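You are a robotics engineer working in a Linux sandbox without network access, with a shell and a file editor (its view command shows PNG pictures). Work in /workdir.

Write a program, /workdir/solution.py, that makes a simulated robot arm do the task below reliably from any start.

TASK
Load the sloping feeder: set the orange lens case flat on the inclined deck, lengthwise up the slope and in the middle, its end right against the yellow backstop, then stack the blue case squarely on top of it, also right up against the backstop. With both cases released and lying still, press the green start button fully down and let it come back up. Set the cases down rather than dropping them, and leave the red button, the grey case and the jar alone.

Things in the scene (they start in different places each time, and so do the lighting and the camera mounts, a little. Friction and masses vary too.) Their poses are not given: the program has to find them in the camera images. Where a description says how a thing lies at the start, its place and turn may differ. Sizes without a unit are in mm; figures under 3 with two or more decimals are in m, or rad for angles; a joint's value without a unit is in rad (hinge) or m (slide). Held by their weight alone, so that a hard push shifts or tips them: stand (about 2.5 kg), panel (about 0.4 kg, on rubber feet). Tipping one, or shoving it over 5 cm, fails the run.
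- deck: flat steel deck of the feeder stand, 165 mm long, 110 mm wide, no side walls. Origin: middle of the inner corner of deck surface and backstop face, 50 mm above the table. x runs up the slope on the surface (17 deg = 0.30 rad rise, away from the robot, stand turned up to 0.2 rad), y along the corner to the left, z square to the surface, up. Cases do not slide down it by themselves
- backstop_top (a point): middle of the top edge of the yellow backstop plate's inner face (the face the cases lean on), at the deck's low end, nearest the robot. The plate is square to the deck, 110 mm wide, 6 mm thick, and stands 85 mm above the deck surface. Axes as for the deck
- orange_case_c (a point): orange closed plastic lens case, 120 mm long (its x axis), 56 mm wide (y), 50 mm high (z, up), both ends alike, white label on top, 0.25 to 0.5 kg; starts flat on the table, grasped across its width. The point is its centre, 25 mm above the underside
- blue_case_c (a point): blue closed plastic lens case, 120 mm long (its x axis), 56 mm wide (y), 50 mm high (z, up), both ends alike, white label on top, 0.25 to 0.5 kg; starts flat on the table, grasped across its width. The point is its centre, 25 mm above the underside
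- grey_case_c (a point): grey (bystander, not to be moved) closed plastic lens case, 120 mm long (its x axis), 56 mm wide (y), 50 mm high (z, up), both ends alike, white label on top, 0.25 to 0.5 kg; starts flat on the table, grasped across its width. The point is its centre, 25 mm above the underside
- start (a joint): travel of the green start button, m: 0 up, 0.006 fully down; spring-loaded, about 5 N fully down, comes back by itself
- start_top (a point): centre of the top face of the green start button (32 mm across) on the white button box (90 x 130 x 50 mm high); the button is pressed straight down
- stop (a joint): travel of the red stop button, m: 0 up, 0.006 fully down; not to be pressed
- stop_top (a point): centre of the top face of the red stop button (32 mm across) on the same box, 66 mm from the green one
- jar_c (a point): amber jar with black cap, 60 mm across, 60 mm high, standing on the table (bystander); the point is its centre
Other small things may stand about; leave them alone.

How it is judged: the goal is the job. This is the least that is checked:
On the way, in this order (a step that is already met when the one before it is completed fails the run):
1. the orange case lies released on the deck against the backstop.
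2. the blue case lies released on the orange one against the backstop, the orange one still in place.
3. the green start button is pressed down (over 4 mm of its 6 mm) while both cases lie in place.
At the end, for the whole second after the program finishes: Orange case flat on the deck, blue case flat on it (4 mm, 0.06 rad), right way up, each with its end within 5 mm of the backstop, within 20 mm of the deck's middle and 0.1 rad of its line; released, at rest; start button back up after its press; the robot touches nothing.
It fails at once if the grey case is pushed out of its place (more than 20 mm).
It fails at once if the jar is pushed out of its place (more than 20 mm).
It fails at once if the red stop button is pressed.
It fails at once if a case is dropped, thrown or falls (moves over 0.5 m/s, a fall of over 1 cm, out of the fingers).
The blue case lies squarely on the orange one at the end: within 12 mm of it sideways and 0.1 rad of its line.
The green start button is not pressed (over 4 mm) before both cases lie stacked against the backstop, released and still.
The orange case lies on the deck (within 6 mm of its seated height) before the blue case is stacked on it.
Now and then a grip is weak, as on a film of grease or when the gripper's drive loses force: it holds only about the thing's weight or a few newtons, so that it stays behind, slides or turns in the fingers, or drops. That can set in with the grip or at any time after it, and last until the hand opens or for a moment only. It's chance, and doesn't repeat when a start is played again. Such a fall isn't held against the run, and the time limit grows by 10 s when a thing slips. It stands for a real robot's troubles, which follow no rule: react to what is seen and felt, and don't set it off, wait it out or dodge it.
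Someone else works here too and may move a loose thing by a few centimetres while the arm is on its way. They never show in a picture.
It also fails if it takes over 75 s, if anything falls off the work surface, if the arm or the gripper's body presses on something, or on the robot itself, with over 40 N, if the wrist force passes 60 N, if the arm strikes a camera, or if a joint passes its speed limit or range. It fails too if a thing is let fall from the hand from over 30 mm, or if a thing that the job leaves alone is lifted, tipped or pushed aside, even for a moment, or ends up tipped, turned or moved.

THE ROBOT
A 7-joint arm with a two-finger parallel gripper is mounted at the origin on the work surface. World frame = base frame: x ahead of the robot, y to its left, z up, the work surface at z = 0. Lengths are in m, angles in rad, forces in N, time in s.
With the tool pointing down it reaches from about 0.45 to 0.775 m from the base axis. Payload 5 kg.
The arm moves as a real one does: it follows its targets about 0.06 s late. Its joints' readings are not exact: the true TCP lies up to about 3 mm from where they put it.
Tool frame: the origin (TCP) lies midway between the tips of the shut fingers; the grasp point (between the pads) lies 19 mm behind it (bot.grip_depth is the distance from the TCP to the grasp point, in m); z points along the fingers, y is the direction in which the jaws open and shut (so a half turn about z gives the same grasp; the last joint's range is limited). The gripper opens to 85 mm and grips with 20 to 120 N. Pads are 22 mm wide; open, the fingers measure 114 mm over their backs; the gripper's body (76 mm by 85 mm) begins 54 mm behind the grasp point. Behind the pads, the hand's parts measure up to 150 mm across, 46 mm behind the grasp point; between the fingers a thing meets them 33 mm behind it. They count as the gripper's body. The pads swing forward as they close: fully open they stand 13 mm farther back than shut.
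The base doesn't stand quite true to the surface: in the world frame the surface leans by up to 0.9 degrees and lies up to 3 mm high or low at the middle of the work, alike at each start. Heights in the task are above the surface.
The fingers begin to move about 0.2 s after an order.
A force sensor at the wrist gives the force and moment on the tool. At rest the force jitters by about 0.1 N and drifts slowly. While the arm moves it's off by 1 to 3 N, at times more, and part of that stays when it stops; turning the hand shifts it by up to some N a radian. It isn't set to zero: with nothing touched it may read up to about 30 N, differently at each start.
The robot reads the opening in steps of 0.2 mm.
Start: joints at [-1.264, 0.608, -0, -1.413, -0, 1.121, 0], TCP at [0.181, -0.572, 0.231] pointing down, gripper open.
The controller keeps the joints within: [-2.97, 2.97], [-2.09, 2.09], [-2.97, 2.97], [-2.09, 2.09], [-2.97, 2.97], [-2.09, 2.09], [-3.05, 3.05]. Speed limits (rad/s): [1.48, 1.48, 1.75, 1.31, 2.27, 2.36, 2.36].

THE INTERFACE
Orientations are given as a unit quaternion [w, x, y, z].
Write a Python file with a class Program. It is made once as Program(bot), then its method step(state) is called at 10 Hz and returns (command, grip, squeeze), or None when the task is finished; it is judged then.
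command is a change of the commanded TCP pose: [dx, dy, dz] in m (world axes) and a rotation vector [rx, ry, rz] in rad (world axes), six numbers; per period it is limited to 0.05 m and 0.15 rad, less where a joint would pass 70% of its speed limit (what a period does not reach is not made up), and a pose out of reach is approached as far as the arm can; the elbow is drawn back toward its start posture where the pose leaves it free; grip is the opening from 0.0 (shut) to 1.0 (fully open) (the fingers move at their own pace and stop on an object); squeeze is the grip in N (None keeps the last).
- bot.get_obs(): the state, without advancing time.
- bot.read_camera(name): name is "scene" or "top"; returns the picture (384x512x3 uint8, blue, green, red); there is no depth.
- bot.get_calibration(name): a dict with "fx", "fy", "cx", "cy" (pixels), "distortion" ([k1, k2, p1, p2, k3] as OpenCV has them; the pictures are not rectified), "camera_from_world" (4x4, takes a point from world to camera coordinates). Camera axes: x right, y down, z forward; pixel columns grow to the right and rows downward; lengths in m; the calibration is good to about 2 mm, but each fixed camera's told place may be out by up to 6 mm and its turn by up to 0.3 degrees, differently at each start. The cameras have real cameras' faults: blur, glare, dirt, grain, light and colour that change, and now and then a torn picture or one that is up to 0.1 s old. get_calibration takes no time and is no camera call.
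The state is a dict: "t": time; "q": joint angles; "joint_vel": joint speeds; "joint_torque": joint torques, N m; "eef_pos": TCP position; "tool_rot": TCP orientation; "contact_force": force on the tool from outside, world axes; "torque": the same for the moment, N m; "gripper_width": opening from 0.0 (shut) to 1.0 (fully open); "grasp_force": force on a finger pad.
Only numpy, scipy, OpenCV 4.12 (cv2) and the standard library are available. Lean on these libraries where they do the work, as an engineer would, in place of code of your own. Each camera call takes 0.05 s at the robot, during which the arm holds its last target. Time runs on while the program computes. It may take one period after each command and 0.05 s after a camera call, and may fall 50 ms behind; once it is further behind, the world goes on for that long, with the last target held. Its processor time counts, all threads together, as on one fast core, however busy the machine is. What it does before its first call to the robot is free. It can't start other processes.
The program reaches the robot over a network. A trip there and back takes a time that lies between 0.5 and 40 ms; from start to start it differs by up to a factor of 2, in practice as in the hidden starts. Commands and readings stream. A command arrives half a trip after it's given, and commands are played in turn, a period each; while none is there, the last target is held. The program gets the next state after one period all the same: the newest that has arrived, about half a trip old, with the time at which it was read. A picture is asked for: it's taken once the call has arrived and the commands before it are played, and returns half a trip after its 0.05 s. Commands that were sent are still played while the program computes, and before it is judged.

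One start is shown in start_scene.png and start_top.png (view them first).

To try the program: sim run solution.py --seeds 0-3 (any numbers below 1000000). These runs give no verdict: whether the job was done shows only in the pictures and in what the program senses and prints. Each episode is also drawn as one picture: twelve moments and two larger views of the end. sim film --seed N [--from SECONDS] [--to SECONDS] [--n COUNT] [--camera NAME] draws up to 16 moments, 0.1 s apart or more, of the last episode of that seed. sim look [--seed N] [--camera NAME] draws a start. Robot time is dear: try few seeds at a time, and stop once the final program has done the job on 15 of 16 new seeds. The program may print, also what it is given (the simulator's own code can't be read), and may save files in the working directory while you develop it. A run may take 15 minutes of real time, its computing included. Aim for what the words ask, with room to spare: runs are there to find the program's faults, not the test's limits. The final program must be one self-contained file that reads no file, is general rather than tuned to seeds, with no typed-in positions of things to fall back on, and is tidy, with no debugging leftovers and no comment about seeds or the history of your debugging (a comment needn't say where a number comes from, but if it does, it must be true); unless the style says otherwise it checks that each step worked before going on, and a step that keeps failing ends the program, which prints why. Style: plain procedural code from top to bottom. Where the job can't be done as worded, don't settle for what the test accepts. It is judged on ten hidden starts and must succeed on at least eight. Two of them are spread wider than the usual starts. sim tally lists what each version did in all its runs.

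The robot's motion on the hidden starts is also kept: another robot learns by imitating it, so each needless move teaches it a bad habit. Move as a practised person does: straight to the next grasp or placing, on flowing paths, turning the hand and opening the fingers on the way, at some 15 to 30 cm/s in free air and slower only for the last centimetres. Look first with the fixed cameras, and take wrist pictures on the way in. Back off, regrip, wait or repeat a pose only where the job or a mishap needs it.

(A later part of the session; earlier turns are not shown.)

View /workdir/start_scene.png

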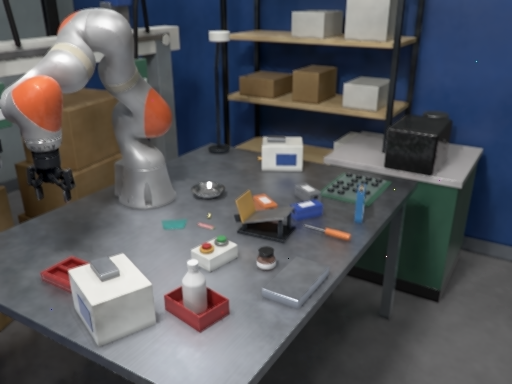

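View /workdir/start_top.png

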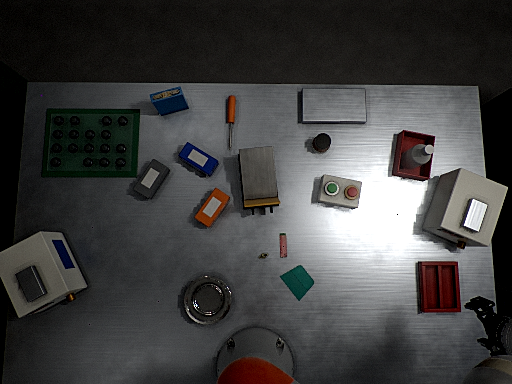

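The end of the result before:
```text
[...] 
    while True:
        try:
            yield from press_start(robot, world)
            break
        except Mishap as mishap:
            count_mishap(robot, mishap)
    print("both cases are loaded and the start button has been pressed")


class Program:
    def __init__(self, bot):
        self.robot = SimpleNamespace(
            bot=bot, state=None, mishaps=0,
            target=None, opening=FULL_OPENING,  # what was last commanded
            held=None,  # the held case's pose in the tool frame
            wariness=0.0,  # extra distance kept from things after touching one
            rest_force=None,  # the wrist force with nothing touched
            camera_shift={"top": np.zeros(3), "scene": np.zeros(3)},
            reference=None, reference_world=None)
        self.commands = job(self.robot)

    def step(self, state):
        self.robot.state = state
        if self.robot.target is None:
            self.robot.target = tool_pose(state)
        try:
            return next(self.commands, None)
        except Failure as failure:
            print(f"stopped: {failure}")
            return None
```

```bash
cd /workdir && sed -n 1,560p solution.py
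```

```bash
cd /workdir && sed -n 561,1100p solution.py
```

```text
"""Load the sloping feeder with the orange and the blue case, then press the green start button.

The top camera finds the things while the arm is clear of them. The scene camera checks each one
again just before the hand reaches it, and the wrist force finds the backstop, the seat and the
end of the button's travel. Poses are 4x4 matrices; steps that move the arm are generators of commands.
"""
import itertools
from types import SimpleNamespace

import cv2
import numpy as np
from scipy.interpolate import BSpline
from scipy.ndimage import map_coordinates
from scipy.optimize import least_squares
from scipy.spatial.transform import Rotation, Slerp

cv2.setNumThreads(1)

# The things
STACK = ("orange", "blue")
CASE = np.array([0.120, 0.056, 0.050])
LABEL = np.array([0.060, 0.036])
SLOPE = 0.30
DECK_HEIGHT, DECK_LENGTH = 0.050, 0.165
BUTTON_HEIGHT = 0.072
BUTTON_SPACING = 0.066
PLATE_BOX = ([-0.006, -0.055, 0.0], [0.0, 0.055, 0.085])
STAND_BOXES = [PLATE_BOX,
               ([0.0, -0.055, -0.090], [DECK_LENGTH, 0.055, 0.0]),
               ([-0.035, -0.055, -0.050], [0.0, 0.055, 0.020])]
HUES = {"orange": (18, 13), "blue": (227, 16), "yellow": (46, 16), "green": (132, 28)}

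# The arm
PERIOD = 0.1
SHOULDER, UPPER_ARM, FOREARM, WRIST_TO_TCP = 0.36, 0.42, 0.40, 0.30
JOINT_SPEEDS = np.array([1.48, 1.48, 1.31, 2.27, 2.36, 2.36])  # without joint 3
BASE_RADIUS = 0.1235
FULL_OPENING = 0.085
SQUEEZE = 25.0
GRASP_HEIGHT = 0.014  # TCP above the underside of the case
HOVER = 0.060  # above the grasp, for the last look
SPEED, ACCELERATION = 0.30, 0.7
CREEP_SPEED = 0.006
TOUCH_FORCE, SEAT_FORCE, BUMP_FORCE = 3.0, 5.0, 18.0
MAX_MISHAPS = 5
PICTURE_TRIES = 4  # now and then a picture is torn or badly exposed

UP = np.array([0.0, 0.0, 1.0])


class Mishap(Exception):
    """A step did not work and may be tried again."""


class Failure(Exception):
    """The job cannot go on."""


# ---------------------------------------------------------------- geometry

def pose(xyz=(0, 0, 0), yaw=0.0, pitch=0.0, roll=0.0):
    T = np.eye(4)
    T[:3, :3] = Rotation.from_euler("ZYX", [yaw, pitch, roll]).as_matrix()
    T[:3, 3] = xyz
    return T


def shifted(T, offset):
    return pose(offset) @ T


def transform(T, points):
    return np.asarray(points) @ np.swapaxes(T[..., :3, :3], -1, -2) + T[..., None, :3, 3]


def heading(T):
    return np.arctan2(T[1, 0], T[0, 0])


def corners(low, high):
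    return np.array(list(itertools.product(*zip(low, high))))


def table_height(x, y):
    """The lean of the work surface in the base frame, measured by touching it at four places."""
    return 0.0035 * (x - 0.55) - 0.0051 * y


def on_table(x, y, height, yaw=0.0, pitch=0.0):
    return pose((x, y, table_height(x, y) + height), yaw, pitch)


def seat_pose(world, level):
    """Where the case of this level belongs: against the backstop, in line with the one below."""
    side = (np.linalg.inv(world["deck"]) @ world[STACK[0]])[1, 3] if level else 0.0
    return world["deck"] @ pose((CASE[0] / 2, side, CASE[2] * (level + 0.5)))


def obstacles(world, without=()):
    """The known things as boxes (pose, low corner, high corner)."""
    boxes = [(world[name], -CASE / 2, CASE / 2) for name in (*STACK, "grey")
             if name in world and name not in without]
    if "deck" not in without:
        boxes += [(world["deck"], *box) for box in STAND_BOXES]
    return boxes


def hand_boxes(opening):
    """The gripper as boxes in the tool frame."""
    half = opening / 2
    tip = -0.013 * (opening / FULL_OPENING) ** 2.7
    boxes = [([-0.038, -0.043, -0.165], [0.038, 0.043, -0.073])]
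    for side in (1, -1):
        boxes += [([-0.011, side * half, tip - 0.030], [0.011, side * (half + 0.0145), tip]),
                  ([-0.014, side * half, tip - 0.045], [0.014, side * (half + 0.024), tip - 0.030]),
                  ([-0.018, side * 0.020, -0.115], [0.018, side * max(half + 0.032, 0.065), tip - 0.045])]
    return boxes


def edge_points(low, high):
    """Points along the edges of a box, at most 2 cm apart."""
    counts = np.ceil(np.abs(np.subtract(high, low)) / 0.02).astype(int)
    index = np.indices(counts + 1).reshape(3, -1).T
    index = index[((index == 0) | (index == counts)).sum(1) >= 2]
    return low + index / counts * np.subtract(high, low)


def hand_points(opening):
    return np.vstack([edge_points(*box) for box in hand_boxes(opening)])


def clearance(tools, points, boxes):
    """For each tool pose, the least distance from points fixed to the tool to the boxes."""
    least = np.inf
    for T, low, high in boxes:
        local = transform(np.linalg.inv(T) @ tools, points)
        beyond = np.maximum(low - local, local - high)
        distance = np.linalg.norm(np.maximum(beyond, 0), axis=-1) + np.minimum(beyond.max(-1), 0)
        least = np.minimum(least, distance.min(-1))
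    return least


def wrist_from_shoulder(tools):
    return tools[:, :3, 3] - WRIST_TO_TCP * tools[:, :3, 2] - SHOULDER * UP


def joint_angles(tools):
    """Joints 1, 2, 4, 5, 6 and 7 for each tool pose, with the elbow upright."""
    x, y, z = wrist_from_shoulder(tools).T
    span = np.sqrt(x * x + y * y + z * z)
    q1 = np.arctan2(y, x)
    q4 = -np.arccos(np.clip((span ** 2 - UPPER_ARM ** 2 - FOREARM ** 2) / (2 * UPPER_ARM * FOREARM), -1, 1))
    q2 = np.arccos(z / span) + np.arctan2(FOREARM * np.sin(q4), UPPER_ARM + FOREARM * np.cos(q4))
    forearm = Rotation.from_euler("ZY", np.column_stack([q1, q2 - q4]))
    wrist = forearm.inv() * Rotation.from_matrix(tools[:, :3, :3]) * Rotation.from_euler("z", np.pi)
    return np.column_stack([q1, q2, q4, wrist.as_euler("ZYZ")])


def strain(tools):
    """How far each pose takes the arm towards a joint limit or a singular posture; 0 when at ease."""
    _, _, q4, q5, q6, q7 = np.abs(joint_angles(tools)).T
    return np.maximum([q4 - 1.98, 0.70 - q4, q5 - 1.2, 0.35 - q6, q7 - 2.8], 0).sum(0)


# ---------------------------------------------------------------- vision

CELL = 0.003
GRID_X, GRID_Y = np.meshgrid(np.arange(0.2, 0.95, CELL), np.arange(-0.65, 0.7, CELL), indexing="ij")
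GRID = np.dstack([GRID_X, GRID_Y, table_height(GRID_X, GRID_Y)])
BALL = np.vstack([corners([-0.6] * 3, [0.6] * 3), np.eye(3), -np.eye(3)])

# A shape is a convex solid of one colour; a case's also lists its top face and its white label.
CASE_SHAPE = [corners(-CASE / 2, CASE / 2),
              corners([*-CASE[:2] / 2, CASE[2] / 2], CASE / 2)[::2],
              corners([*-LABEL / 2, CASE[2] / 2], [*LABEL / 2, CASE[2] / 2])[::2]]
PLATE_SHAPE = [corners(*PLATE_BOX)]
BUTTON_SHAPE = [np.array([[0.016 * np.cos(a), 0.016 * np.sin(a), z]
                          for a in np.arange(12) * np.pi / 6 for z in (-0.007, 0.0)])]


def look(robot, name, frames=1):
    """Take a picture and split it into hue, colourfulness and brightness, with the table as grey."""
    image = np.median([robot.bot.read_camera(name) for _ in range(frames)], axis=0).astype(np.float32)
    robot.state = robot.bot.get_obs()
    robot.rest_force = robot.state["contact_force"]  # pictures are only taken with the hand in free air
    cal = robot.bot.get_calibration(name)
    view = SimpleNamespace(T=np.array(cal["camera_from_world"], float),
                           K=np.array([[cal["fx"], 0, cal["cx"]], [0, cal["fy"], cal["cy"]], [0, 0, 1]]),
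                           distortion=np.array(cal["distortion"], float), arm=arm_solids(robot.state))
    move_camera(view, robot.camera_shift[name])
    image = cv2.GaussianBlur(image, (0, 0), 0.6)
    u, v = project(view, GRID[::12, ::12].reshape(-1, 3)).astype(int).T
    table = image[v.clip(0, image.shape[0] - 1), u.clip(0, image.shape[1] - 1)] + 1
    table = table[table.max(1) <= max(240, np.percentile(table.max(1), 10))]
    red_clipped = np.clip((image[..., 2] - max(np.percentile(image[::3, ::3, 2], 99.8), 235)) / 14 + 1, 0, 1)
    image /= 255 * np.median(table / table.mean(1, keepdims=True), axis=0)
    view.hue, saturation, value = cv2.split(cv2.cvtColor(image, cv2.COLOR_BGR2HSV))
    view.hue -= 10 * red_clipped  # overexposure shifts warm colours towards yellow
    view.chroma = saturation * value / (value + 0.06)
    view.grey = np.log(value + 0.06)
    view.weight = value ** (0.7 if name == "scene" else 0.0)  # from the side, dim reflections should count less
    return view


def move_camera(view, shift):
    """Correct a view in which things appear displaced by shift (world axes)."""
    view.T = view.T @ pose(shift)
    view.eye = np.linalg.inv(view.T)[:3, 3]


def tool_pose(state):
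    T = pose(state["eef_pos"])
    T[:3, :3] = Rotation.from_quat(np.roll(state["tool_rot"], -1)).as_matrix()
    return T


def arm_solids(state):
    """Convex solids that together enclose the arm and the hand."""
    tool = tool_pose(state)
    shoulder = SHOULDER * UP
    elbow = shoulder + UPPER_ARM * pose(yaw=state["q"][0], pitch=state["q"][1])[:3, 2]
    wrist, flange = transform(tool, [[0, 0, -WRIST_TO_TCP], [0, 0, -0.2]])
    links = [(shoulder, elbow, 0.11), (elbow, wrist, 0.11), (wrist, flange, 0.07)]
    return ([np.vstack([a + radius * BALL, b + radius * BALL]) for a, b, radius in links]
            + [transform(tool, corners(*box)) for box in hand_boxes(state["gripper_width"] * FULL_OPENING)])


def project(view, points):
    zero = np.zeros(3)
    return cv2.projectPoints(transform(view.T, points), zero, zero, view.K, view.distortion)[0][:, 0]


def sample(image, pixels):
    return map_coordinates(image, [pixels[..., 1], pixels[..., 0]], order=1)


def colour_map(view, colour):
    centre, width = HUES[colour]
    off = (view.hue - centre + 180) % 360 - 180
    return view.chroma * np.exp(-np.square(np.square(off / width)))


def outline_mask(view, solids, margin):
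    mask = np.zeros(view.hue.shape, np.uint8)
    for solid in solids:
        cv2.fillConvexPoly(mask, cv2.convexHull(project(view, solid).round().astype(np.int32)), 1)
    return cv2.dilate(mask, np.ones((2 * margin + 1, 2 * margin + 1), np.uint8)) > 0


def unblocked(view, T, boxes):
    """The pixels in which neither the arm nor a nearer box can hide a thing at pose T."""
    distance = np.linalg.norm(T[:3, 3] - view.eye)
    solids = [transform(B, corners(low, high)) for B, low, high in boxes]
    solids = [s for s in solids if np.linalg.norm(s.mean(0) - view.eye) < distance]
    solids += [s for s in view.arm if np.linalg.norm(s - view.eye, axis=1).min() < distance]
    return ~outline_mask(view, solids, 1)


def render(view, shape, T, u, v):
    """How much of each pixel (u, v) the shape's colour covers: in all, and on the top face alone."""
    def cover(solid):
        hull = cv2.convexHull(project(view, transform(T, solid)).astype(np.float32))[:, 0].astype(float)
        edge = np.roll(hull, -1, 0) - hull
        edge /= np.linalg.norm(edge, axis=1, keepdims=True) + 1e-9
        depth = edge[:, :1] * (v - hull[:, 1:]) - edge[:, 1:] * (u - hull[:, :1])
        return 0.5 + 0.5 * np.tanh(depth.min(0) / 1.1)

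    solid, face, label = [cover(part) for part in shape] + [0 * u] * (3 - len(shape))
    return solid - label, face - label


def expected_pixels(view, shape, T, u, v, seen):
    """The rendered shape, its top face washed out by glare as far as the picture shows it to be."""
    whole, face = render(view, shape, T, u, v)
    strength, extra, _ = np.linalg.lstsq(np.column_stack([whole, face, np.ones(len(u))]), seen, rcond=None)[0]
    return normalised(whole + np.clip(extra / max(strength, 1e-6), -0.8, 0.5) * face)


def normalised(values):
    values = values - values.sum() / max(len(values), 1)
    return values / (np.linalg.norm(values) + 1e-6)


def adjust(patches, shape, place, start):
    """Adjust p, two shifts and perhaps a turn, so that the shape at place(p) matches the patches.

    A patch is (view, columns, rows, values). Returns p and the match: a correlation, 1 at best.
    """
    start = np.array(start, float)
    scale = np.array([0.003, 0.003, 0.06])[:len(start)]

    def misfit(x):
        T = place(start + (x - 1) * scale)
        errors = [expected_pixels(view, shape, T, u, v, seen) - seen for view, u, v, seen in patches]
        return np.concatenate([*errors, 0.02 * (x - 1)])

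    result = least_squares(misfit, np.ones(len(start)), diff_step=0.01, ftol=2e-3, max_nfev=10)
    return start + (result.x - 1) * scale, 1 - result.cost / len(patches)


def fit(views, colour, shape, place, start, boxes=()):
    """Fit a coloured shape that lies near place(start). Returns p, the match and the share in sight."""
    T = place(np.array(start, float))
    patches, in_sight = [], 0.0
    for view in views:
        solid, free = [transform(T, shape[0])], unblocked(view, T, boxes)
        share = free[outline_mask(view, solid, 0)].mean()
        in_sight = max(in_sight, share)
        if share > 0.1:
            v, u = np.nonzero(outline_mask(view, solid, 5) & free)
            patches.append((view, u, v, normalised((colour_map(view, colour) * view.weight)[v, u])))
    if not patches:
        return np.array(start, float), 0.0, in_sight
    return *adjust(patches, shape, place, start), in_sight


def track(view, colour, shape, place, boxes, turns=(0.0,)):
    """As fit, for a thing expected at p = 0 that may lie some centimetres from there."""
    size = 3 if len(turns) > 1 else 2
    T = place(np.zeros(size))
    centre, *moved = [project(view, transform(place(p[:size]), [shape[0].mean(0)]))[0]
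                      for p in 0.01 * np.array([[0, 0, 0], [1, 0, 0], [0, 1, 0]])]
    shift_per_pixel = 0.01 * np.linalg.inv(np.transpose(moved - centre))
    half, reach = 26, 18
    u0, v0 = centre.round().astype(int)

    def window(image):
        side = 2 * (half + reach) + 1
        return cv2.getRectSubPix(image.astype(np.float32), (side, side), (float(u0), float(v0)))

    seen, free = window(colour_map(view, colour)), window(unblocked(view, T, boxes))
    level = max(0.15, np.sort((seen * free).ravel())[-20])
    evidence = free * (2 * np.minimum(seen / level, 1) - 1)
    dv, du = np.mgrid[-reach:reach + 1, -reach:reach + 1]
    shifts = np.dstack([du, dv]) @ shift_per_pixel.T
    distance = np.linalg.norm(shifts, axis=2)
    v, u = np.mgrid[-half:half + 1, -half:half + 1].reshape(2, -1)
    candidates = []
    for turn in turns:
        template, _ = render(view, shape, place(np.array([0, 0, turn])[:size]), u + u0, v + v0)
        template = (template / template.sum()).reshape(2 * half + 1, -1).astype(np.float32)
        score = cv2.matchTemplate(evidence, template, cv2.TM_CCORR) - distance - 0.05 * abs(turn)
        score[distance > 0.08] = -np.inf
        best = np.unravel_index(score.argmax(), score.shape)
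        candidates.append((score[best], *shifts[best], turn))
    start = np.array(max(candidates)[1:1 + size])
    near = fit([view], colour, shape, place, np.zeros(size), boxes)
    if np.hypot(*(start - near[0])[:2]) < 0.010 and np.all(np.abs(start - near[0])[2:] < 0.25):
        return near
    far = fit([view], colour, shape, place, start, boxes)
    return far if far[1] > near[1] + 0.03 and far[2] > 0.2 else near


def slid(T):
    """Poses for a thing that has moved over its support: p = (x, y[, turn])."""
    return lambda p: T @ pose((p[0], p[1], 0), *p[2:])


def slipped(T):
    """Poses for a case that has moved in its own upright plane: p = (x, z, pitch)."""
    return lambda p: T @ pose((p[0], 0, p[1]), pitch=p[2])


def plan_view(view, image, height):
    """The image as seen from straight above on GRID, true for things of the given height."""
    nodes = GRID[::5, ::5] + height * UP
    pixels = project(view, nodes.reshape(-1, 3)).reshape(*nodes.shape[:2], 2).astype(np.float32)
    pixels = cv2.warpAffine(pixels, 5.0 * np.eye(2, 3), GRID_X.shape[::-1], borderMode=cv2.BORDER_REPLICATE)
    return cv2.remap(image.astype(np.float32), pixels, None, cv2.INTER_LINEAR)


def contrast(plus, minus):
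    return (plus / plus.sum() - minus / minus.sum()).astype(np.float32)


def template_axes(yaw=0.0):
    """Distances from the middle of a plan-view template along and across the given heading."""
    x, y = np.mgrid[-28:29, -28:29] * CELL
    return np.abs(np.cos(yaw) * x + np.sin(yaw) * y), np.abs(np.cos(yaw) * y - np.sin(yaw) * x)


def best_cell(scores, yaws):
    k, i, j = np.unravel_index(np.argmax(scores), np.shape(scores))
    return GRID_X[i, j], GRID_Y[i, j], yaws[k]


def case_regions(yaw):
    """Template masks: a case's label, the rest of its top, and a band around it."""
    a, b = template_axes(yaw)
    label = (a < LABEL[0] / 2) & (b < LABEL[1] / 2)
    top = (a < CASE[0] / 2) & (b < CASE[1] / 2)
    return label, top & ~label, (a < CASE[0] / 2 + 0.015) & (b < CASE[1] / 2 + 0.015) & ~top


def spot_case(top, colour):
    """A coloured case's rough pose, as if it stood on the table."""
    seen = np.minimum(colour_map(top, colour), 0.3) * ~outline_mask(top, top.arm, 1)
    plan = plan_view(top, seen, CASE[2])
    yaws = np.arange(12) * np.pi / 12
    scores = [cv2.filter2D(plan, -1, contrast(rim, label) + contrast(rim, around))
              for label, rim, around in map(case_regions, yaws)]
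    x, y, yaw = best_cell(scores, yaws)
    return on_table(x, y, CASE[2] / 2, yaw)


def find_base(top):
    """Where the rim of the robot's foot appears: the error of the top camera's told pose on the table.

    Only part of it is taken, since the error at the foot is not quite the error at the work.
    """
    angles = np.linspace(-1.5, 1.5, 60)
    outward = np.column_stack([np.cos(angles), np.sin(angles), 0 * angles])
    shifts = np.mgrid[-16:17, -16:17, 0:1].reshape(3, -1).T * 0.001
    in_picture = project(top, shifts + [0.08, 0, 0]) - project(top, [[0.08, 0, 0]])
    rings = np.array([sample(top.grey, project(top, radius * outward) + in_picture[:, None])
                      for radius in BASE_RADIUS + np.linspace(-0.005, 0.005, 7)])
    edge = np.tanh((rings[3:] - rings[:-3]) / 0.15).mean(-1).max(0)
    return 0.7 * shifts[edge > edge.max() - 0.02].mean(0) if edge.max() > 0.55 else np.zeros(3)


def find_grey_case(top):
    """The grey case: a label that is lighter than an even, colourless rim."""
    plan = plan_view(top, top.grey, CASE[2])
    plan = np.clip(plan - cv2.GaussianBlur(plan, (0, 0), 4), -0.08, 0.08)
    colourful = cv2.blur(plan_view(top, np.maximum(top.chroma - 0.15, 0), CASE[2]), (21, 21))
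    yaws = np.arange(24) * np.pi / 24
    scores = [cv2.filter2D(plan, -1, contrast(label, rim) + 0.5 * contrast(around, rim)) - colourful
              for label, rim, around in map(case_regions, yaws)]
    x, y, yaw = best_cell(scores, yaws)
    return on_table(x, y, CASE[2] / 2, yaw)


def find_deck(top, scene):
    """The deck's frame, roughly from the yellow backstop, then from the edges of deck and backstop."""
    plan, from_side = (plan_view(view, np.sqrt(colour_map(view, "yellow")), 0.095) for view in (top, scene))
    yaws = np.linspace(-0.3, 0.3, 5)
    scores = [cv2.filter2D(plan, -1, contrast((a < 0.01) & (b < 0.055),
                                              (a < 0.03) & (b < 0.075) & ((a > 0.015) | (b > 0.055))))
              for a, b in map(template_axes, yaws)]
    x, y, yaw = best_cell(scores + 0.5 * cv2.blur(from_side, (21, 21)), yaws)

    def place(p):
        return on_table(p[0], p[1], DECK_HEIGHT, p[2], -SLOPE)

    p, match, _ = fit([top], "yellow", PLATE_SHAPE, place, (x + 0.018, y, yaw))
    if match < 0.4:
        raise Mishap("the feeder is not to be seen")

    # Each edge: its two ends in the deck's frame and the direction across it.
    length, (back, _, _), (_, side, height) = DECK_LENGTH, *PLATE_BOX
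    edges = [((0.02, side, 0), (length, side, 0), (0, 1, 0)), ((0.02, -side, 0), (length, -side, 0), (0, 1, 0)),
             ((length, -side, 0), (length, side, 0), (1, 0, 0)),
             ((back, -side, height), (back, side, height), (1, 0, 0))]
    points = np.array([np.linspace(a, b, 20) + 0.0022 * sign * np.array(across)
                       for sign in (1, -1) for a, b, across in edges])
    shifts = np.mgrid[-8:9, -8:9, 0:1].reshape(3, -1).T * 0.001
    origin = place(p)[None, :3, 3]
    in_picture = project(top, origin + shifts) - project(top, origin)
    candidates = []
    for turn in np.linspace(-0.03, 0.03, 7):
        pixels = project(top, transform(place(p + [0, 0, turn]), points.reshape(-1, 3)))
        outer, inner = sample(top.grey, pixels + in_picture[:, None]).reshape(len(shifts), 2, 4, -1).swapaxes(0, 1)
        strength = np.sqrt(np.abs((outer - inner).mean(-1))).sum(-1)
        score = strength - 20 * np.linalg.norm(shifts, axis=1) - 2 * abs(turn)
        candidates.append((score.max(), *shifts[score.argmax(), :2], turn))
    return place(p + max(candidates)[1:])


def find_button(top, scene):
    """The top of the start button: a green spot at the right distance from the stop button's yellow collar."""
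    r = np.hypot(*template_axes())

    def spots(view, colour, inner, outer):
        plan = plan_view(view, np.minimum(colour_map(view, colour), 0.25), BUTTON_HEIGHT - 0.004)
        return cv2.filter2D(plan, -1, contrast((r >= inner) & (r < outer), (r > outer + 0.005) & (r < 0.04)))

    collar = cv2.dilate(spots(top, "yellow", 0.017, 0.024), np.uint8(abs(r - BUTTON_SPACING) < 0.005))
    from_side = cv2.dilate(spots(scene, "green", 0, 0.016), np.uint8(r < 0.012))
    x, y, _ = best_cell([spots(top, "green", 0, 0.016) + collar + from_side], [0])
    place = slid(on_table(x, y, BUTTON_HEIGHT))
    for view, needed in ((top, 0.8), (scene, 0.6)):
        p, match, _ = fit([view], "green", BUTTON_SHAPE, place, (0, 0))
        if match > needed:
            return place(p)
    raise Mishap("the start button is not to be seen")


def remember(robot, scene, world):
    """Keep a scene picture that shows the things where world has them, to compare later pictures with."""
    robot.reference, robot.reference_world = scene, dict(world)


def survey(robot):
    """Bring both cameras into line with the robot and find everything."""
    robot.camera_shift = {"top": np.zeros(3), "scene": np.zeros(3)}
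    top, scene = look(robot, "top", 3), look(robot, "scene", 3)
    robot.camera_shift["top"] = find_base(top)
    move_camera(top, robot.camera_shift["top"])
    world = {"deck": find_deck(top, scene), "grey": find_grey_case(top)}
    p, match, _ = track(scene, "yellow", PLATE_SHAPE, lambda p: shifted(world["deck"], p @ scene.T[:2, :3]), [])
    if match < 0.6:
        raise Mishap("the two cameras do not agree on the feeder")
    robot.camera_shift["scene"] = p @ scene.T[:2, :3]
    move_camera(scene, robot.camera_shift["scene"])
    for colour in STACK:
        place = slid(spot_case(top, colour))
        p, match, _ = fit([top], colour, CASE_SHAPE, place, (0, 0, 0))
        if match < 0.65:
            raise Mishap(f"the {colour} case is not to be seen")
        world[colour] = place(p)
    world["button"] = find_button(top, scene)
    remember(robot, scene, world)
    return world


def check_deck(scene, world, without=()):
    """Follow the feeder if it has been moved."""
    deck = world["deck"]

    def place(p):
        return shifted(deck, (p[0], p[1], 0))

    p, match, in_sight = track(scene, "yellow", PLATE_SHAPE, place, obstacles(world, ("deck", *without)))
    if match > 0.8 and in_sight > 0.5 and np.hypot(*p) > 0.015:
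        print("the feeder has been moved")
        world["deck"] = place(p)


def find_case_again(top, scene, world, colour):
    """A case's pose after a mishap: on the table, on the deck or on another case."""
    rough = spot_case(top, colour)
    ray = rough[:3, 3] + CASE[2] / 2 * UP - top.eye
    supports = [(None, on_table(*rough[:2, 3], 0.0), (1.0, 1.0)),
                ("deck", world["deck"] @ pose((0.082, 0, 0)), (0.09, 0.06))]
    supports += [(name, world[name] @ pose(CASE[2] / 2 * UP), CASE[:2] / 2 + 0.01)
                 for name in (*STACK, "grey") if name != colour]
    found = [(0.0, None)]
    for name, support, extent in supports:
        eye, direction = transform(np.linalg.inv(support), [top.eye])[0], ray @ support[:3, :3]
        x, y, _ = eye + direction * (CASE[2] - eye[2]) / direction[2]
        T = support @ pose((x, y, CASE[2] / 2), heading(rough) - heading(support))
        if abs(x) < extent[0] and abs(y) < extent[1] and clearance(T, [[0, 0, 0]], obstacles(world, (colour,))) > 0.01:
            boxes = obstacles(world, (colour, "deck", name) if name else (colour,))
            p, match, _ = fit([top, scene], colour, CASE_SHAPE, slid(T), (0, 0, 0), boxes)
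            p, match_from_above, _ = fit([top], colour, CASE_SHAPE, slid(T), p, boxes)
            if match > 0.7 and match_from_above > 0.8:
                found.append((match, slid(T)(p)))
    if len(found) == 1:
        raise Mishap(f"the {colour} case is not to be seen lying flat, right way up")
    return max(found, key=lambda item: item[0])[1]


def lies_in_place(world, level):
    error = np.linalg.inv(seat_pose(world, level)) @ world[STACK[level]]
    x, y, z = np.abs(error[:3, 3])
    return x < 0.0035 and y < (0.009 if level else 0.014) and z < 0.01 and abs(error[1, 0]) < 0.06


# ---------------------------------------------------------------- planning
```

```text
def choose_grasp(robot, world, colour, level):
    """The grasp that best keeps the hand clear of other things and the joints at ease, here and on the deck.

    Returns the tool pose, the opening and the case's pose in the tool frame once it is held.
    """
    case, seat = world[colour], seat_pose(world, level)
    flip, lean, along, across, shallow = np.array(list(itertools.product(
        (0, np.pi), (0, 0.12, 0.24), np.linspace(-0.03, 0.03, 7), (0, -0.005, 0.005), (0, 0.008, 0.016)))).T
    grips, frames = np.tile(np.eye(4), (2, len(flip), 1, 1))
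    grips[:, :3, :3] = Rotation.from_euler("YX", np.column_stack([lean, np.full_like(lean, np.pi)])).as_matrix()
    grips[:, :3, 3] = robot.bot.grip_depth * (grips[:, :3, 2] + UP) + (GRASP_HEIGHT - CASE[2] / 2) * UP
    grips[:, 0, 3] += along
    grips[:, 2, 3] += shallow
    frames[:, :3, :3] = Rotation.from_rotvec(np.outer(flip, UP)).as_matrix()
    frames[:, 1, 3] = across
    tools = case @ frames @ grips
    turn = Rotation.from_matrix((np.linalg.inv(seat) @ case @ frames)[:, :3, :3]).magnitude()
    cost = (0.002 * turn + 0.003 * lean + 0.13 * np.abs(along) + 0.05 * np.abs(across) + 0.15 * shallow
            + 0.05 * (strain(tools) + strain(seat @ grips) + strain(seat @ pose(0.04 * UP) @ grips)))

    def merit(room):
        return room - 3 * np.maximum(0.004 - room, 0)

    # What counts is the room on the tighter side of the fingers; the most promising grasps are tried first.
    boxes, plate, closed = obstacles(world, (colour,)), [(world["deck"], *PLATE_BOX)], hand_points(CASE[1])
    best_merit, best_room, best = -np.inf, None, None
    for opening in (FULL_OPENING, 0.077, 0.070):
        points, inside = hand_points(opening), (opening - CASE[1]) / 2 - np.abs(across)
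        for i in np.argsort(cost - merit(inside)):
            if merit(inside[i]) - cost[i] <= best_merit:
                break
            room = min(inside[i], clearance(tools[i], points, boxes) - robot.wariness)
            if merit(room) - cost[i] > best_merit and clearance(seat @ grips[i], closed, plate) > 0.008:
                best_merit, best_room = merit(room) - cost[i], room
                best = tools[i], opening, np.linalg.inv(grips[i])
    if best_room + robot.wariness < -0.004:
        raise Failure(f"there is no room for the fingers beside the {colour} case")
    return best


def between(start, end, positions, progress):
    """Poses at the given positions that turn from start to end as progress goes from 0 to 1."""
    path = np.tile(np.eye(4), (len(positions), 1, 1))
    path[:, :3, :3] = Slerp([0, 1], Rotation.from_matrix([start[:3, :3], end[:3, :3]]))(progress).as_matrix()
    path[:, :3, 3] = positions
    return path


def line(start, end):
    s = np.linspace(0, 1, 30)
    return between(start, end, start[:3, 3] + np.outer(s, end[:3, 3] - start[:3, 3]), s)


def arch(start, end, rise, fall):
    """A rounded path around the base that rises from start and comes straight down to end."""
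    x, y, z = np.repeat([start[:3, 3], end[:3, 3]], 3, axis=0).T
    control = np.column_stack([np.hypot(x, y), np.arctan2(y, x), z + [0, 0.4 * rise, rise, fall, 0.4 * fall, 0]])
    s = np.linspace(0, 4, 81)
    radius, bearing, z = BSpline([0, 0, 0, 1, 2, 3, 4, 4, 4], control, 2)(s).T
    progress = 0.5 - 0.5 * np.cos(np.pi * np.clip((s - 1) / 2, 0, 1))
    outward = np.column_stack([np.cos(bearing), np.sin(bearing), 0 * z])
    path = between(start, end, radius[:, None] * outward + z[:, None] * UP, progress)

    # The hand turns the way that keeps the last joint in its range.
    q7 = joint_angles(path)[:, 5]
    wound = np.unwrap(q7)[-1] - q7[-1]
    path[:, :3, :3] = Rotation.from_rotvec(np.outer(wound * progress, UP)).as_matrix() @ path[:, :3, :3]

    # Midway, the path bends in or out to keep the elbow from folding up or stretching out.
    span = np.linalg.norm(wrist_from_shoulder(path), axis=1)
    path[:, :3, 3] += ((np.clip(span, 0.44, 0.79) - span) * np.sin(np.pi * progress))[:, None] * outward
    return path


def route(start, end, points, boxes, rise, fall, margin=0.02):
    """The lowest arch, with at least the given rise and fall, that keeps the points clear of the boxes."""
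    for extra in np.arange(0, 0.2, 0.015):
        height = min(start[2, 3] + rise, end[2, 3] + fall) + extra
        path = arch(start, end, max(rise, height - start[2, 3]), max(fall, height - end[2, 3]))
        room = clearance(path[::2], points, boxes)
        from_start, from_end = (np.linalg.norm(path[::2, :3, 3] - T[:3, 3], axis=1) for T in (start, end))
        wanted = np.minimum(room[0] + 0.3 * np.maximum(from_start - 0.06, 0), room[-1] + 0.2 * np.maximum(from_end - 0.03, 0))
        if np.all(room > np.minimum(wanted, margin) - 0.003):
            break
    return path


def timed(path, speed, entry_speed, exit_speed):
    """The path's pose at each period, within limits on speed, acceleration and joint speed."""
    steps = np.diff(path[:, :3, 3], axis=0)
    length = np.linalg.norm(steps, axis=1) + 1e-9
    rotations = Rotation.from_matrix(path[:, :3, :3])
    turn = (rotations[1:] * rotations[:-1].inv()).magnitude()
    bend = np.linalg.norm(np.gradient(steps / length[:, None], axis=0), axis=1)
    joints = np.abs(np.diff(np.unwrap(joint_angles(path), axis=0), axis=0))
    least_time = np.max([length / speed, turn / 1.3, np.sqrt(length * bend / (1.5 * ACCELERATION)),
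                         (joints / (0.6 * JOINT_SPEEDS)).max(1)], axis=0)
    effort = length + 0.08 * turn
    s = np.r_[0, np.cumsum(effort)]
    cap = np.r_[entry_speed, (effort / least_time)[1:], exit_speed]
    v = np.sqrt((cap ** 2 + 2 * ACCELERATION * np.abs(s[:, None] - s)).min(1))
    t = np.r_[0, np.cumsum(2 * effort / (v[1:] + v[:-1]))]
    ticks = np.linspace(0, t[-1], int(np.ceil(t[-1] / PERIOD)) + 1)[1:]
    poses = np.tile(np.eye(4), (len(ticks), 1, 1))
    poses[:, :3, :3] = Slerp(t, rotations)(ticks).as_matrix()
    poses[:, :3, 3] = np.transpose([np.interp(ticks, t, axis) for axis in path[:, :3, 3].T])
    return poses


# ---------------------------------------------------------------- motion

def command(robot, target):
    turn = Rotation.from_matrix(target[:3, :3] @ robot.target[:3, :3].T).as_rotvec()
    change = np.r_[target[:3, 3] - robot.target[:3, 3], turn]
    robot.target = target
    return change, robot.opening / FULL_OPENING, SQUEEZE


def opening_now(robot):
    return robot.state["gripper_width"] * FULL_OPENING


def holding(robot):
    return robot.opening == 0 and 0.047 < opening_now(robot) < 0.064


def check_grip(robot):
    if robot.held is not None and not holding(robot):
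        robot.held, robot.opening = None, FULL_OPENING
        raise Mishap("the case slipped out of the fingers")


def hold_still(robot, periods):
    for _ in range(periods):
        yield command(robot, robot.target)


def follow(robot, path, speed=SPEED, entry_speed=0.0, exit_speed=0.0, opening=None, periods_ahead=0, grip=None):
    """Move along a path; the fingers are sent to the given opening so many periods before its end.

    If the pad force strays from a given grip, the move stops short and False is returned.
    """
    poses = timed(path, speed, entry_speed, exit_speed)
    passed = [robot.target] * 2
    for left, target in zip(range(len(poses), 0, -1), poses):
        if opening is not None and left <= periods_ahead:
            robot.opening = opening
        yield command(robot, target)
        if np.linalg.norm(robot.state["contact_force"] - robot.rest_force) > BUMP_FORCE:
            yield command(robot, passed[-2])
            raise Mishap("the hand bumped into something")
        check_grip(robot)
        if grip is not None and abs(robot.state["grasp_force"] - grip) > 1.5:
            return False
        passed.append(target)
    return True


def catch_up(robot):
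    """Make up whatever part of the last move the controller left out."""
    goal = robot.target
    error = np.linalg.inv(goal) @ tool_pose(robot.state)
    if np.linalg.norm(error[:3, 3]) > 0.004 or Rotation.from_matrix(error[:3, :3]).magnitude() > 0.02:
        yield from hold_still(robot, 2)
        robot.target = tool_pose(robot.state)
        yield from follow(robot, line(robot.target, goal), 0.1)
        yield from hold_still(robot, 1)


def creep(robot, direction, distance, speed, threshold):
    """Move slowly until something is touched, then ease off. Returns the force felt, or None."""
    forces = [robot.rest_force]
    for _ in range(int(np.ceil(distance / (speed * PERIOD)))):
        yield command(robot, shifted(robot.target, speed * PERIOD * direction))
        check_grip(robot)
        force = robot.state["contact_force"]
        if (np.median(forces, axis=0) - force) @ direction > threshold \
                or np.linalg.norm(force - robot.rest_force) > threshold + 4.0:
            ahead = (robot.target[:3, 3] - robot.state["eef_pos"]) @ direction
            yield command(robot, shifted(robot.target, -(ahead + 0.0002) * direction))
            return force - robot.rest_force
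        forces.append(force)
    return None


def travel(robot, world, goal, opening, fall):
    """Take the empty hand over the things in its way to the goal, setting the fingers on the way."""
    boxes = obstacles(world)
    points = hand_points(max(robot.opening, opening))
    among_things = clearance(robot.target, points, boxes) < 0.02
    path = route(robot.target, goal, points, boxes, 0.06 if among_things else 0.0, fall)
    periods = len(timed(path, SPEED, 0.0, 0.04))
    yield from follow(robot, path, exit_speed=0.04, opening=opening, periods_ahead=max(periods - 4, 1))


def step_aside(robot, world, T):
    """Swing the open hand out of the top camera's view of pose T and take both pictures."""
    bearing = np.arctan2(T[1, 3], T[0, 3]) - 0.5
    aside = pose((0.55 * np.cos(bearing), 0.55 * np.sin(bearing), 0.22), heading(robot.target), roll=np.pi)
    if np.linalg.norm(aside[:3, 3] - robot.target[:3, 3]) > 0.01:
        yield from follow(robot, route(robot.target, aside, hand_points(FULL_OPENING), obstacles(world), 0.09, 0.0))
    return look(robot, "top", 3), look(robot, "scene", 3)


# ---------------------------------------------------------------- the steps of the job

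def confirm_case(robot, world, colour):
    """Compare the scene camera's view of a case with its view when the case's pose was last known.

    Returns the case's shift, or None if it has turned or gone, and whether it plainly lies where it did.
    """
    place = slid(world[colour])
    boxes = obstacles(world, (colour,)) + obstacles(robot.reference_world, (colour, "deck", "grey"))
    before, match_before, in_sight_before = fit([robot.reference], colour, CASE_SHAPE, place, (0, 0, 0), boxes)
    shifts = []
    for _ in range(PICTURE_TRIES):
        p, match, in_sight = track(look(robot, "scene"), colour, CASE_SHAPE, place, boxes, np.linspace(-0.4, 0.4, 3))
        shift, turn = (p - before)[:2], (p - before)[2]
        if min(in_sight, in_sight_before) < 0.25 or match_before < 0.6:
            return np.zeros(2), False
        if np.hypot(*shift) < 0.009 and match > match_before - 0.25:
            return np.zeros(2), in_sight > 0.4 and np.hypot(*shift) < 0.007
        if min(match, match_before) > 0.75 and min(in_sight, in_sight_before) > 0.3 and abs(turn) < 0.2:
            if any(np.hypot(*(shift - other)) < 0.006 for other in shifts):
                return shift, False
            shifts.append(shift)
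    return None, False


def pick(robot, world, level):
    """Grasp the case of this level across its width."""
    colour = STACK[level]
    while True:
        grasp, opening, held = choose_grasp(robot, world, colour, level)
        normal = world[colour][:3, 2]
        yield from travel(robot, world, shifted(grasp, HOVER * normal), opening, 0.03)
        shift, sure = confirm_case(robot, world, colour)
        if shift is not None:
            break
        count_mishap(robot, f"the {colour} case is no longer where it was")
        top, scene = yield from step_aside(robot, world, world[colour])
        world[colour] = find_case_again(top, scene, world, colour)
        remember(robot, scene, world)
    yield from catch_up(robot)
    if shift.any():
        print(f"the {colour} case has been moved by {1000 * np.hypot(*shift):.0f} mm; following it")
        world[colour] = slid(world[colour])(shift)
        remember(robot, look(robot, "scene"), world)
        grasp, opening, held = choose_grasp(robot, world, colour, level)
        yield from follow(robot, line(robot.target, shifted(grasp, (HOVER - 0.012) * normal)), exit_speed=0.04,
                          opening=opening, periods_ahead=np.inf)
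    for _ in range(8):
        if abs(opening_now(robot) - opening) > 0.003:
            yield from hold_still(robot, 1)

    # In doubt or in a tight spot the tips feel their way past the case's top, and on while it gets tighter.
    _, (_, _, tip) = hand_boxes(opening)[1]
    height = CASE[2] / 2 - np.linalg.inv(held)[2, 3] + tip + 0.011 * abs(held[0, 2]) + 0.003
    room_on_entry, room = clearance(np.array([shifted(grasp, (height - 0.007) * normal), grasp]),
                                    hand_points(opening), obstacles(world, (colour,)))
    if not sure or room < 0.007 or opening < FULL_OPENING:
        yield from follow(robot, line(robot.target, shifted(grasp, height * normal)), 0.1, 0.04, 0.01)
        distance = height - 0.002 if room < min(0.007, room_on_entry - 0.001) else 0.006
        if (yield from creep(robot, -normal, distance, 0.008, TOUCH_FORCE)) is not None:
            robot.wariness += 0.004 * (room < 0.007)
            raise Mishap(f"the hand met something at the {colour} case")
    yield from follow(robot, line(robot.target, grasp), 0.15, 0.04, opening=0.0, periods_ahead=2)

    # A case gripped askew holds the fingers further apart than its width.
    for _ in range(10):
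        yield from hold_still(robot, 1)
        if robot.state["grasp_force"] > 1.0 and -0.003 < opening_now(robot) - CASE[1] < 0.0009:
            robot.held = held
            return
    raise Mishap(f"the fingers did not close squarely on the {colour} case")


def measure_grip(robot, world, colour):
    """Look how the case sits in the fingers and update robot.held. Returns whether it sits level and high."""
    readings, as_planned = [], False
    for _ in range(PICTURE_TRIES):
        scene = look(robot, "scene")
        expected = tool_pose(robot.state) @ robot.held
        p, match, _ = track(scene, colour, CASE_SHAPE, slipped(expected), [], np.linspace(-0.9, 0.9, 7))
        if match > 0.75:
            readings.append(p - [0, 0.004, 0])  # the picture lags the descending hand
            as_planned = readings[-1][1] > -0.006 and abs(readings[-1][2]) < 0.15
            if as_planned or len(readings) == 2:
                break
    if readings:
        along, height, pitch = readings[-1]
        along -= np.clip(along, -0.010, 0.006)  # a small reading says less than the plan of the grasp does
        robot.held = slipped(robot.held)((along, min(height, 0.0), 0.0) if as_planned else (along, height, pitch))
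    world[colour] = tool_pose(robot.state) @ robot.held
    check_deck(scene, world)
    return as_planned


def feel_for_backstop(robot, upslope, normal):
    """Slide the held case down the slope, sinking a little at first. Returns whether the backstop was felt."""
    force = yield from creep(robot, -0.94 * upslope - 0.34 * normal, 0.013, 0.013, TOUCH_FORCE)
    if force is None:
        force = yield from creep(robot, -upslope, 0.022, 0.013, TOUCH_FORCE)
    for _ in range(4):
        if force is None:
            break
        if force @ normal < 0.7 * force @ upslope + 1.0:
            return True
        yield command(robot, shifted(robot.target, 0.002 * normal))  # it met its seat first
        force = yield from creep(robot, -upslope, 0.022, 0.013, TOUCH_FORCE)
    return False


def set_down(robot, world, level, margin):
    """Carry the held case to its seat, feel for the backstop and then for the seat, and let go."""
    colour = STACK[level]
    deck = world["deck"]
    upslope, normal = deck[:3, 0], deck[:3, 2]

    def over_seat(gap, height):
        return seat_pose(world, level) @ pose((gap, 0, height)) @ np.linalg.inv(robot.held)

    hand = hand_points(CASE[1])
    points = np.vstack([hand, transform(robot.held, edge_points(-CASE / 2, CASE / 2))])
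    boxes = obstacles(world, (colour,))
    on_feeder = clearance(world[colour], [[0, 0, 0]], obstacles(world, (*STACK, "grey"))) < CASE[2] * level + 0.03
    yield from follow(robot, route(robot.target, over_seat(0.025, margin), points, boxes,
                                   0.02 if on_feeder else 0.08, 0.01, margin - 0.009))
    for _ in range(3):
        grip = robot.state["grasp_force"]
        as_planned = measure_grip(robot, world, colour)
        if not as_planned:
            print(f"the {colour} case does not sit as grasped; going in with more room")
        yield from catch_up(robot)
        # A hand that would meet the backstop first sets the case down short of it, to be grasped anew.
        short = next((gap for gap in np.arange(0, 0.05, 0.005)
                      if clearance(over_seat(gap, 0), hand, [(world["deck"], *PLATE_BOX)]) > 0.004), 0.05)
        gap, height = (0.013, 0.008) if as_planned else (0.016, 0.013)
        if (yield from follow(robot, line(robot.target, over_seat(short + gap, height)), 0.08, 0.0, 0.01, grip=grip)):
            break
        print("the grip has faltered; looking again")
    at_backstop = not short and (yield from feel_for_backstop(robot, upslope, normal))
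    seated = (yield from creep(robot, -normal, 0.025, CREEP_SPEED, SEAT_FORCE)) is not None

    world[colour] = seat_pose(world, level) @ pose((short, 0, 0))
    robot.held, robot.opening = None, FULL_OPENING
    yield from hold_still(robot, 3)
    if not (at_backstop and seated):
        raise Mishap(f"the {colour} case may not lie against the backstop")


def check_stack(robot, world, count):
    """Look whether the released cases lie on their seats."""
    for _ in range(PICTURE_TRIES):
        scene = look(robot, "scene")
        good = True
        for colour in STACK[:count]:
            boxes = obstacles(world, (colour, "deck"))
            p, match, _ = fit([scene], colour, CASE_SHAPE, slipped(world[colour]), (0, 0, 0), boxes)
            good &= match > 0.6 and np.abs(p[:2]).max() < 0.018 and abs(p[2]) < 0.18
        if good:
            return
    raise Mishap("the cases do not look well seated")


def take_stock(robot, world):
    """Let go, stand back and find the cases again. Returns how many lie in place."""
    if robot.opening < CASE[1]:
        robot.opening = FULL_OPENING
        yield from hold_still(robot, 3)
    top, scene = yield from step_aside(robot, world, world["deck"])
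    lower, upper = STACK
    world[upper] = find_case_again(top, scene, world, upper)
    if np.linalg.norm((np.linalg.inv(world[lower]) @ world[upper])[:3, 3] - CASE[2] * UP) > 0.05:
        seen = {**world, lower: find_case_again(top, scene, world, lower)}
        if not (lies_in_place(world, 0) and lies_in_place(seen, 0)):  # else the arm knows its place better
            world[lower] = seen[lower]
    check_deck(scene, world)
    remember(robot, scene, world)
    return next((level for level in range(len(STACK)) if not lies_in_place(world, level)), len(STACK))


def press_start(robot, world):
    """Press the start button to its stop with the shut fingers and lift off again."""
    button = world["button"]
    yaws = heading(world["deck"]) + np.array([0, 0.5, -0.5, 1.0, -1.0, 1.5])
    tools = np.array([button @ pose(yaw=yaw, roll=np.pi) for yaw in yaws])
    room = np.minimum(clearance(tools, hand_points(0.0), obstacles(world)), 0.025)
    touch = tools[np.argmax(room - 0.001 * np.abs(yaws - yaws[0]))]
    yield from travel(robot, world, shifted(touch, 0.03 * UP), 0.0, 0.04)
    for _ in range(3):
        p, match, in_sight = track(look(robot, "scene"), "green", BUTTON_SHAPE, slid(button), [])
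        if match < 0.7 or in_sight < 0.6 or np.hypot(*p) < 0.014:
            break
    else:
        print("the button box has been moved")
        world["button"], touch = slid(button)(p), shifted(touch, (*p, 0))
        yield from follow(robot, line(robot.target, shifted(touch, 0.03 * UP)))
    yield from catch_up(robot)
    yield from follow(robot, line(robot.target, shifted(touch, 0.002 * UP)), 0.08, 0.04, 0.01)

    # The spring is felt over some millimetres, then the stop.
    felt = []
    while robot.target[2, 3] > touch[2, 3] - 0.013 and not (felt and felt[-1][1] > 8.0):
        speed = CREEP_SPEED if felt or robot.target[2, 3] < touch[2, 3] - 0.002 else 0.012
        yield command(robot, shifted(robot.target, -speed * PERIOD * UP))
        force = (robot.state["contact_force"] - robot.rest_force)[2]
        if force > 2.0:
            felt.append((robot.state["eef_pos"][2], force))
    yield command(robot, shifted(robot.target, 0.001 * UP))
    yield from follow(robot, line(robot.target, shifted(touch, 0.04 * UP)), 0.12)
    if not felt or felt[-1][1] <= 8.0 or felt[0][0] - felt[-1][0] < 0.002:
        raise Mishap("the start button was not felt to go down")


def stayed_behind(robot, world, colour):
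    """Whether the fingers slid off a case as they rose, so that it must still lie below them."""
    offset = (np.linalg.inv(world[colour]) @ robot.target)[:3, 3]
    on_the_table = world[colour][2, 3] < CASE[2]
    return on_the_table and opening_now(robot) < 0.047 and np.hypot(*offset[:2]) < 0.03 and offset[2] > 0.015


def count_mishap(robot, mishap):
    robot.mishaps += 1
    if robot.mishaps > MAX_MISHAPS:
        raise Failure(f"too many mishaps, the last: {mishap}")
    print(f"{mishap}; trying again")


def job(robot):
    world = None
    while world is None:
        try:
            world = survey(robot)
        except Mishap as mishap:
            count_mishap(robot, mishap)

    loaded, margin, unsure = 0, 0.032, False
    while loaded < len(STACK) or unsure:
        try:
            if unsure:
                loaded = yield from take_stock(robot, world)
                unsure = False
                continue
            if robot.held is None:
                yield from pick(robot, world, loaded)
            yield from set_down(robot, world, loaded, margin)
            check_stack(robot, world, loaded + 1)
            loaded += 1
        except Mishap as mishap:
            count_mishap(robot, mishap)
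            if robot.held is not None:
                margin += 0.025
            else:
                unsure = not stayed_behind(robot, world, STACK[min(loaded, 1)])

    while True:
        try:
            yield from press_start(robot, world)
            break
        except Mishap as mishap:
            count_mishap(robot, mishap)
    print("both cases are loaded and the start button has been pressed")


class Program:
    def __init__(self, bot):
        self.robot = SimpleNamespace(
            bot=bot, state=None, mishaps=0,
            target=None, opening=FULL_OPENING,  # what was last commanded
            held=None,  # the held case's pose in the tool frame
            wariness=0.0,  # extra distance kept from things after touching one
            rest_force=None,  # the wrist force with nothing touched
            camera_shift={"top": np.zeros(3), "scene": np.zeros(3)},
            reference=None, reference_world=None)
        self.commands = job(self.robot)

    def step(self, state):
        self.robot.state = state
        if self.robot.target is None:
            self.robot.target = tool_pose(state)
        try:
            return next(self.commands, None)
        except Failure as failure:
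            print(f"stopped: {failure}")
            return None
```

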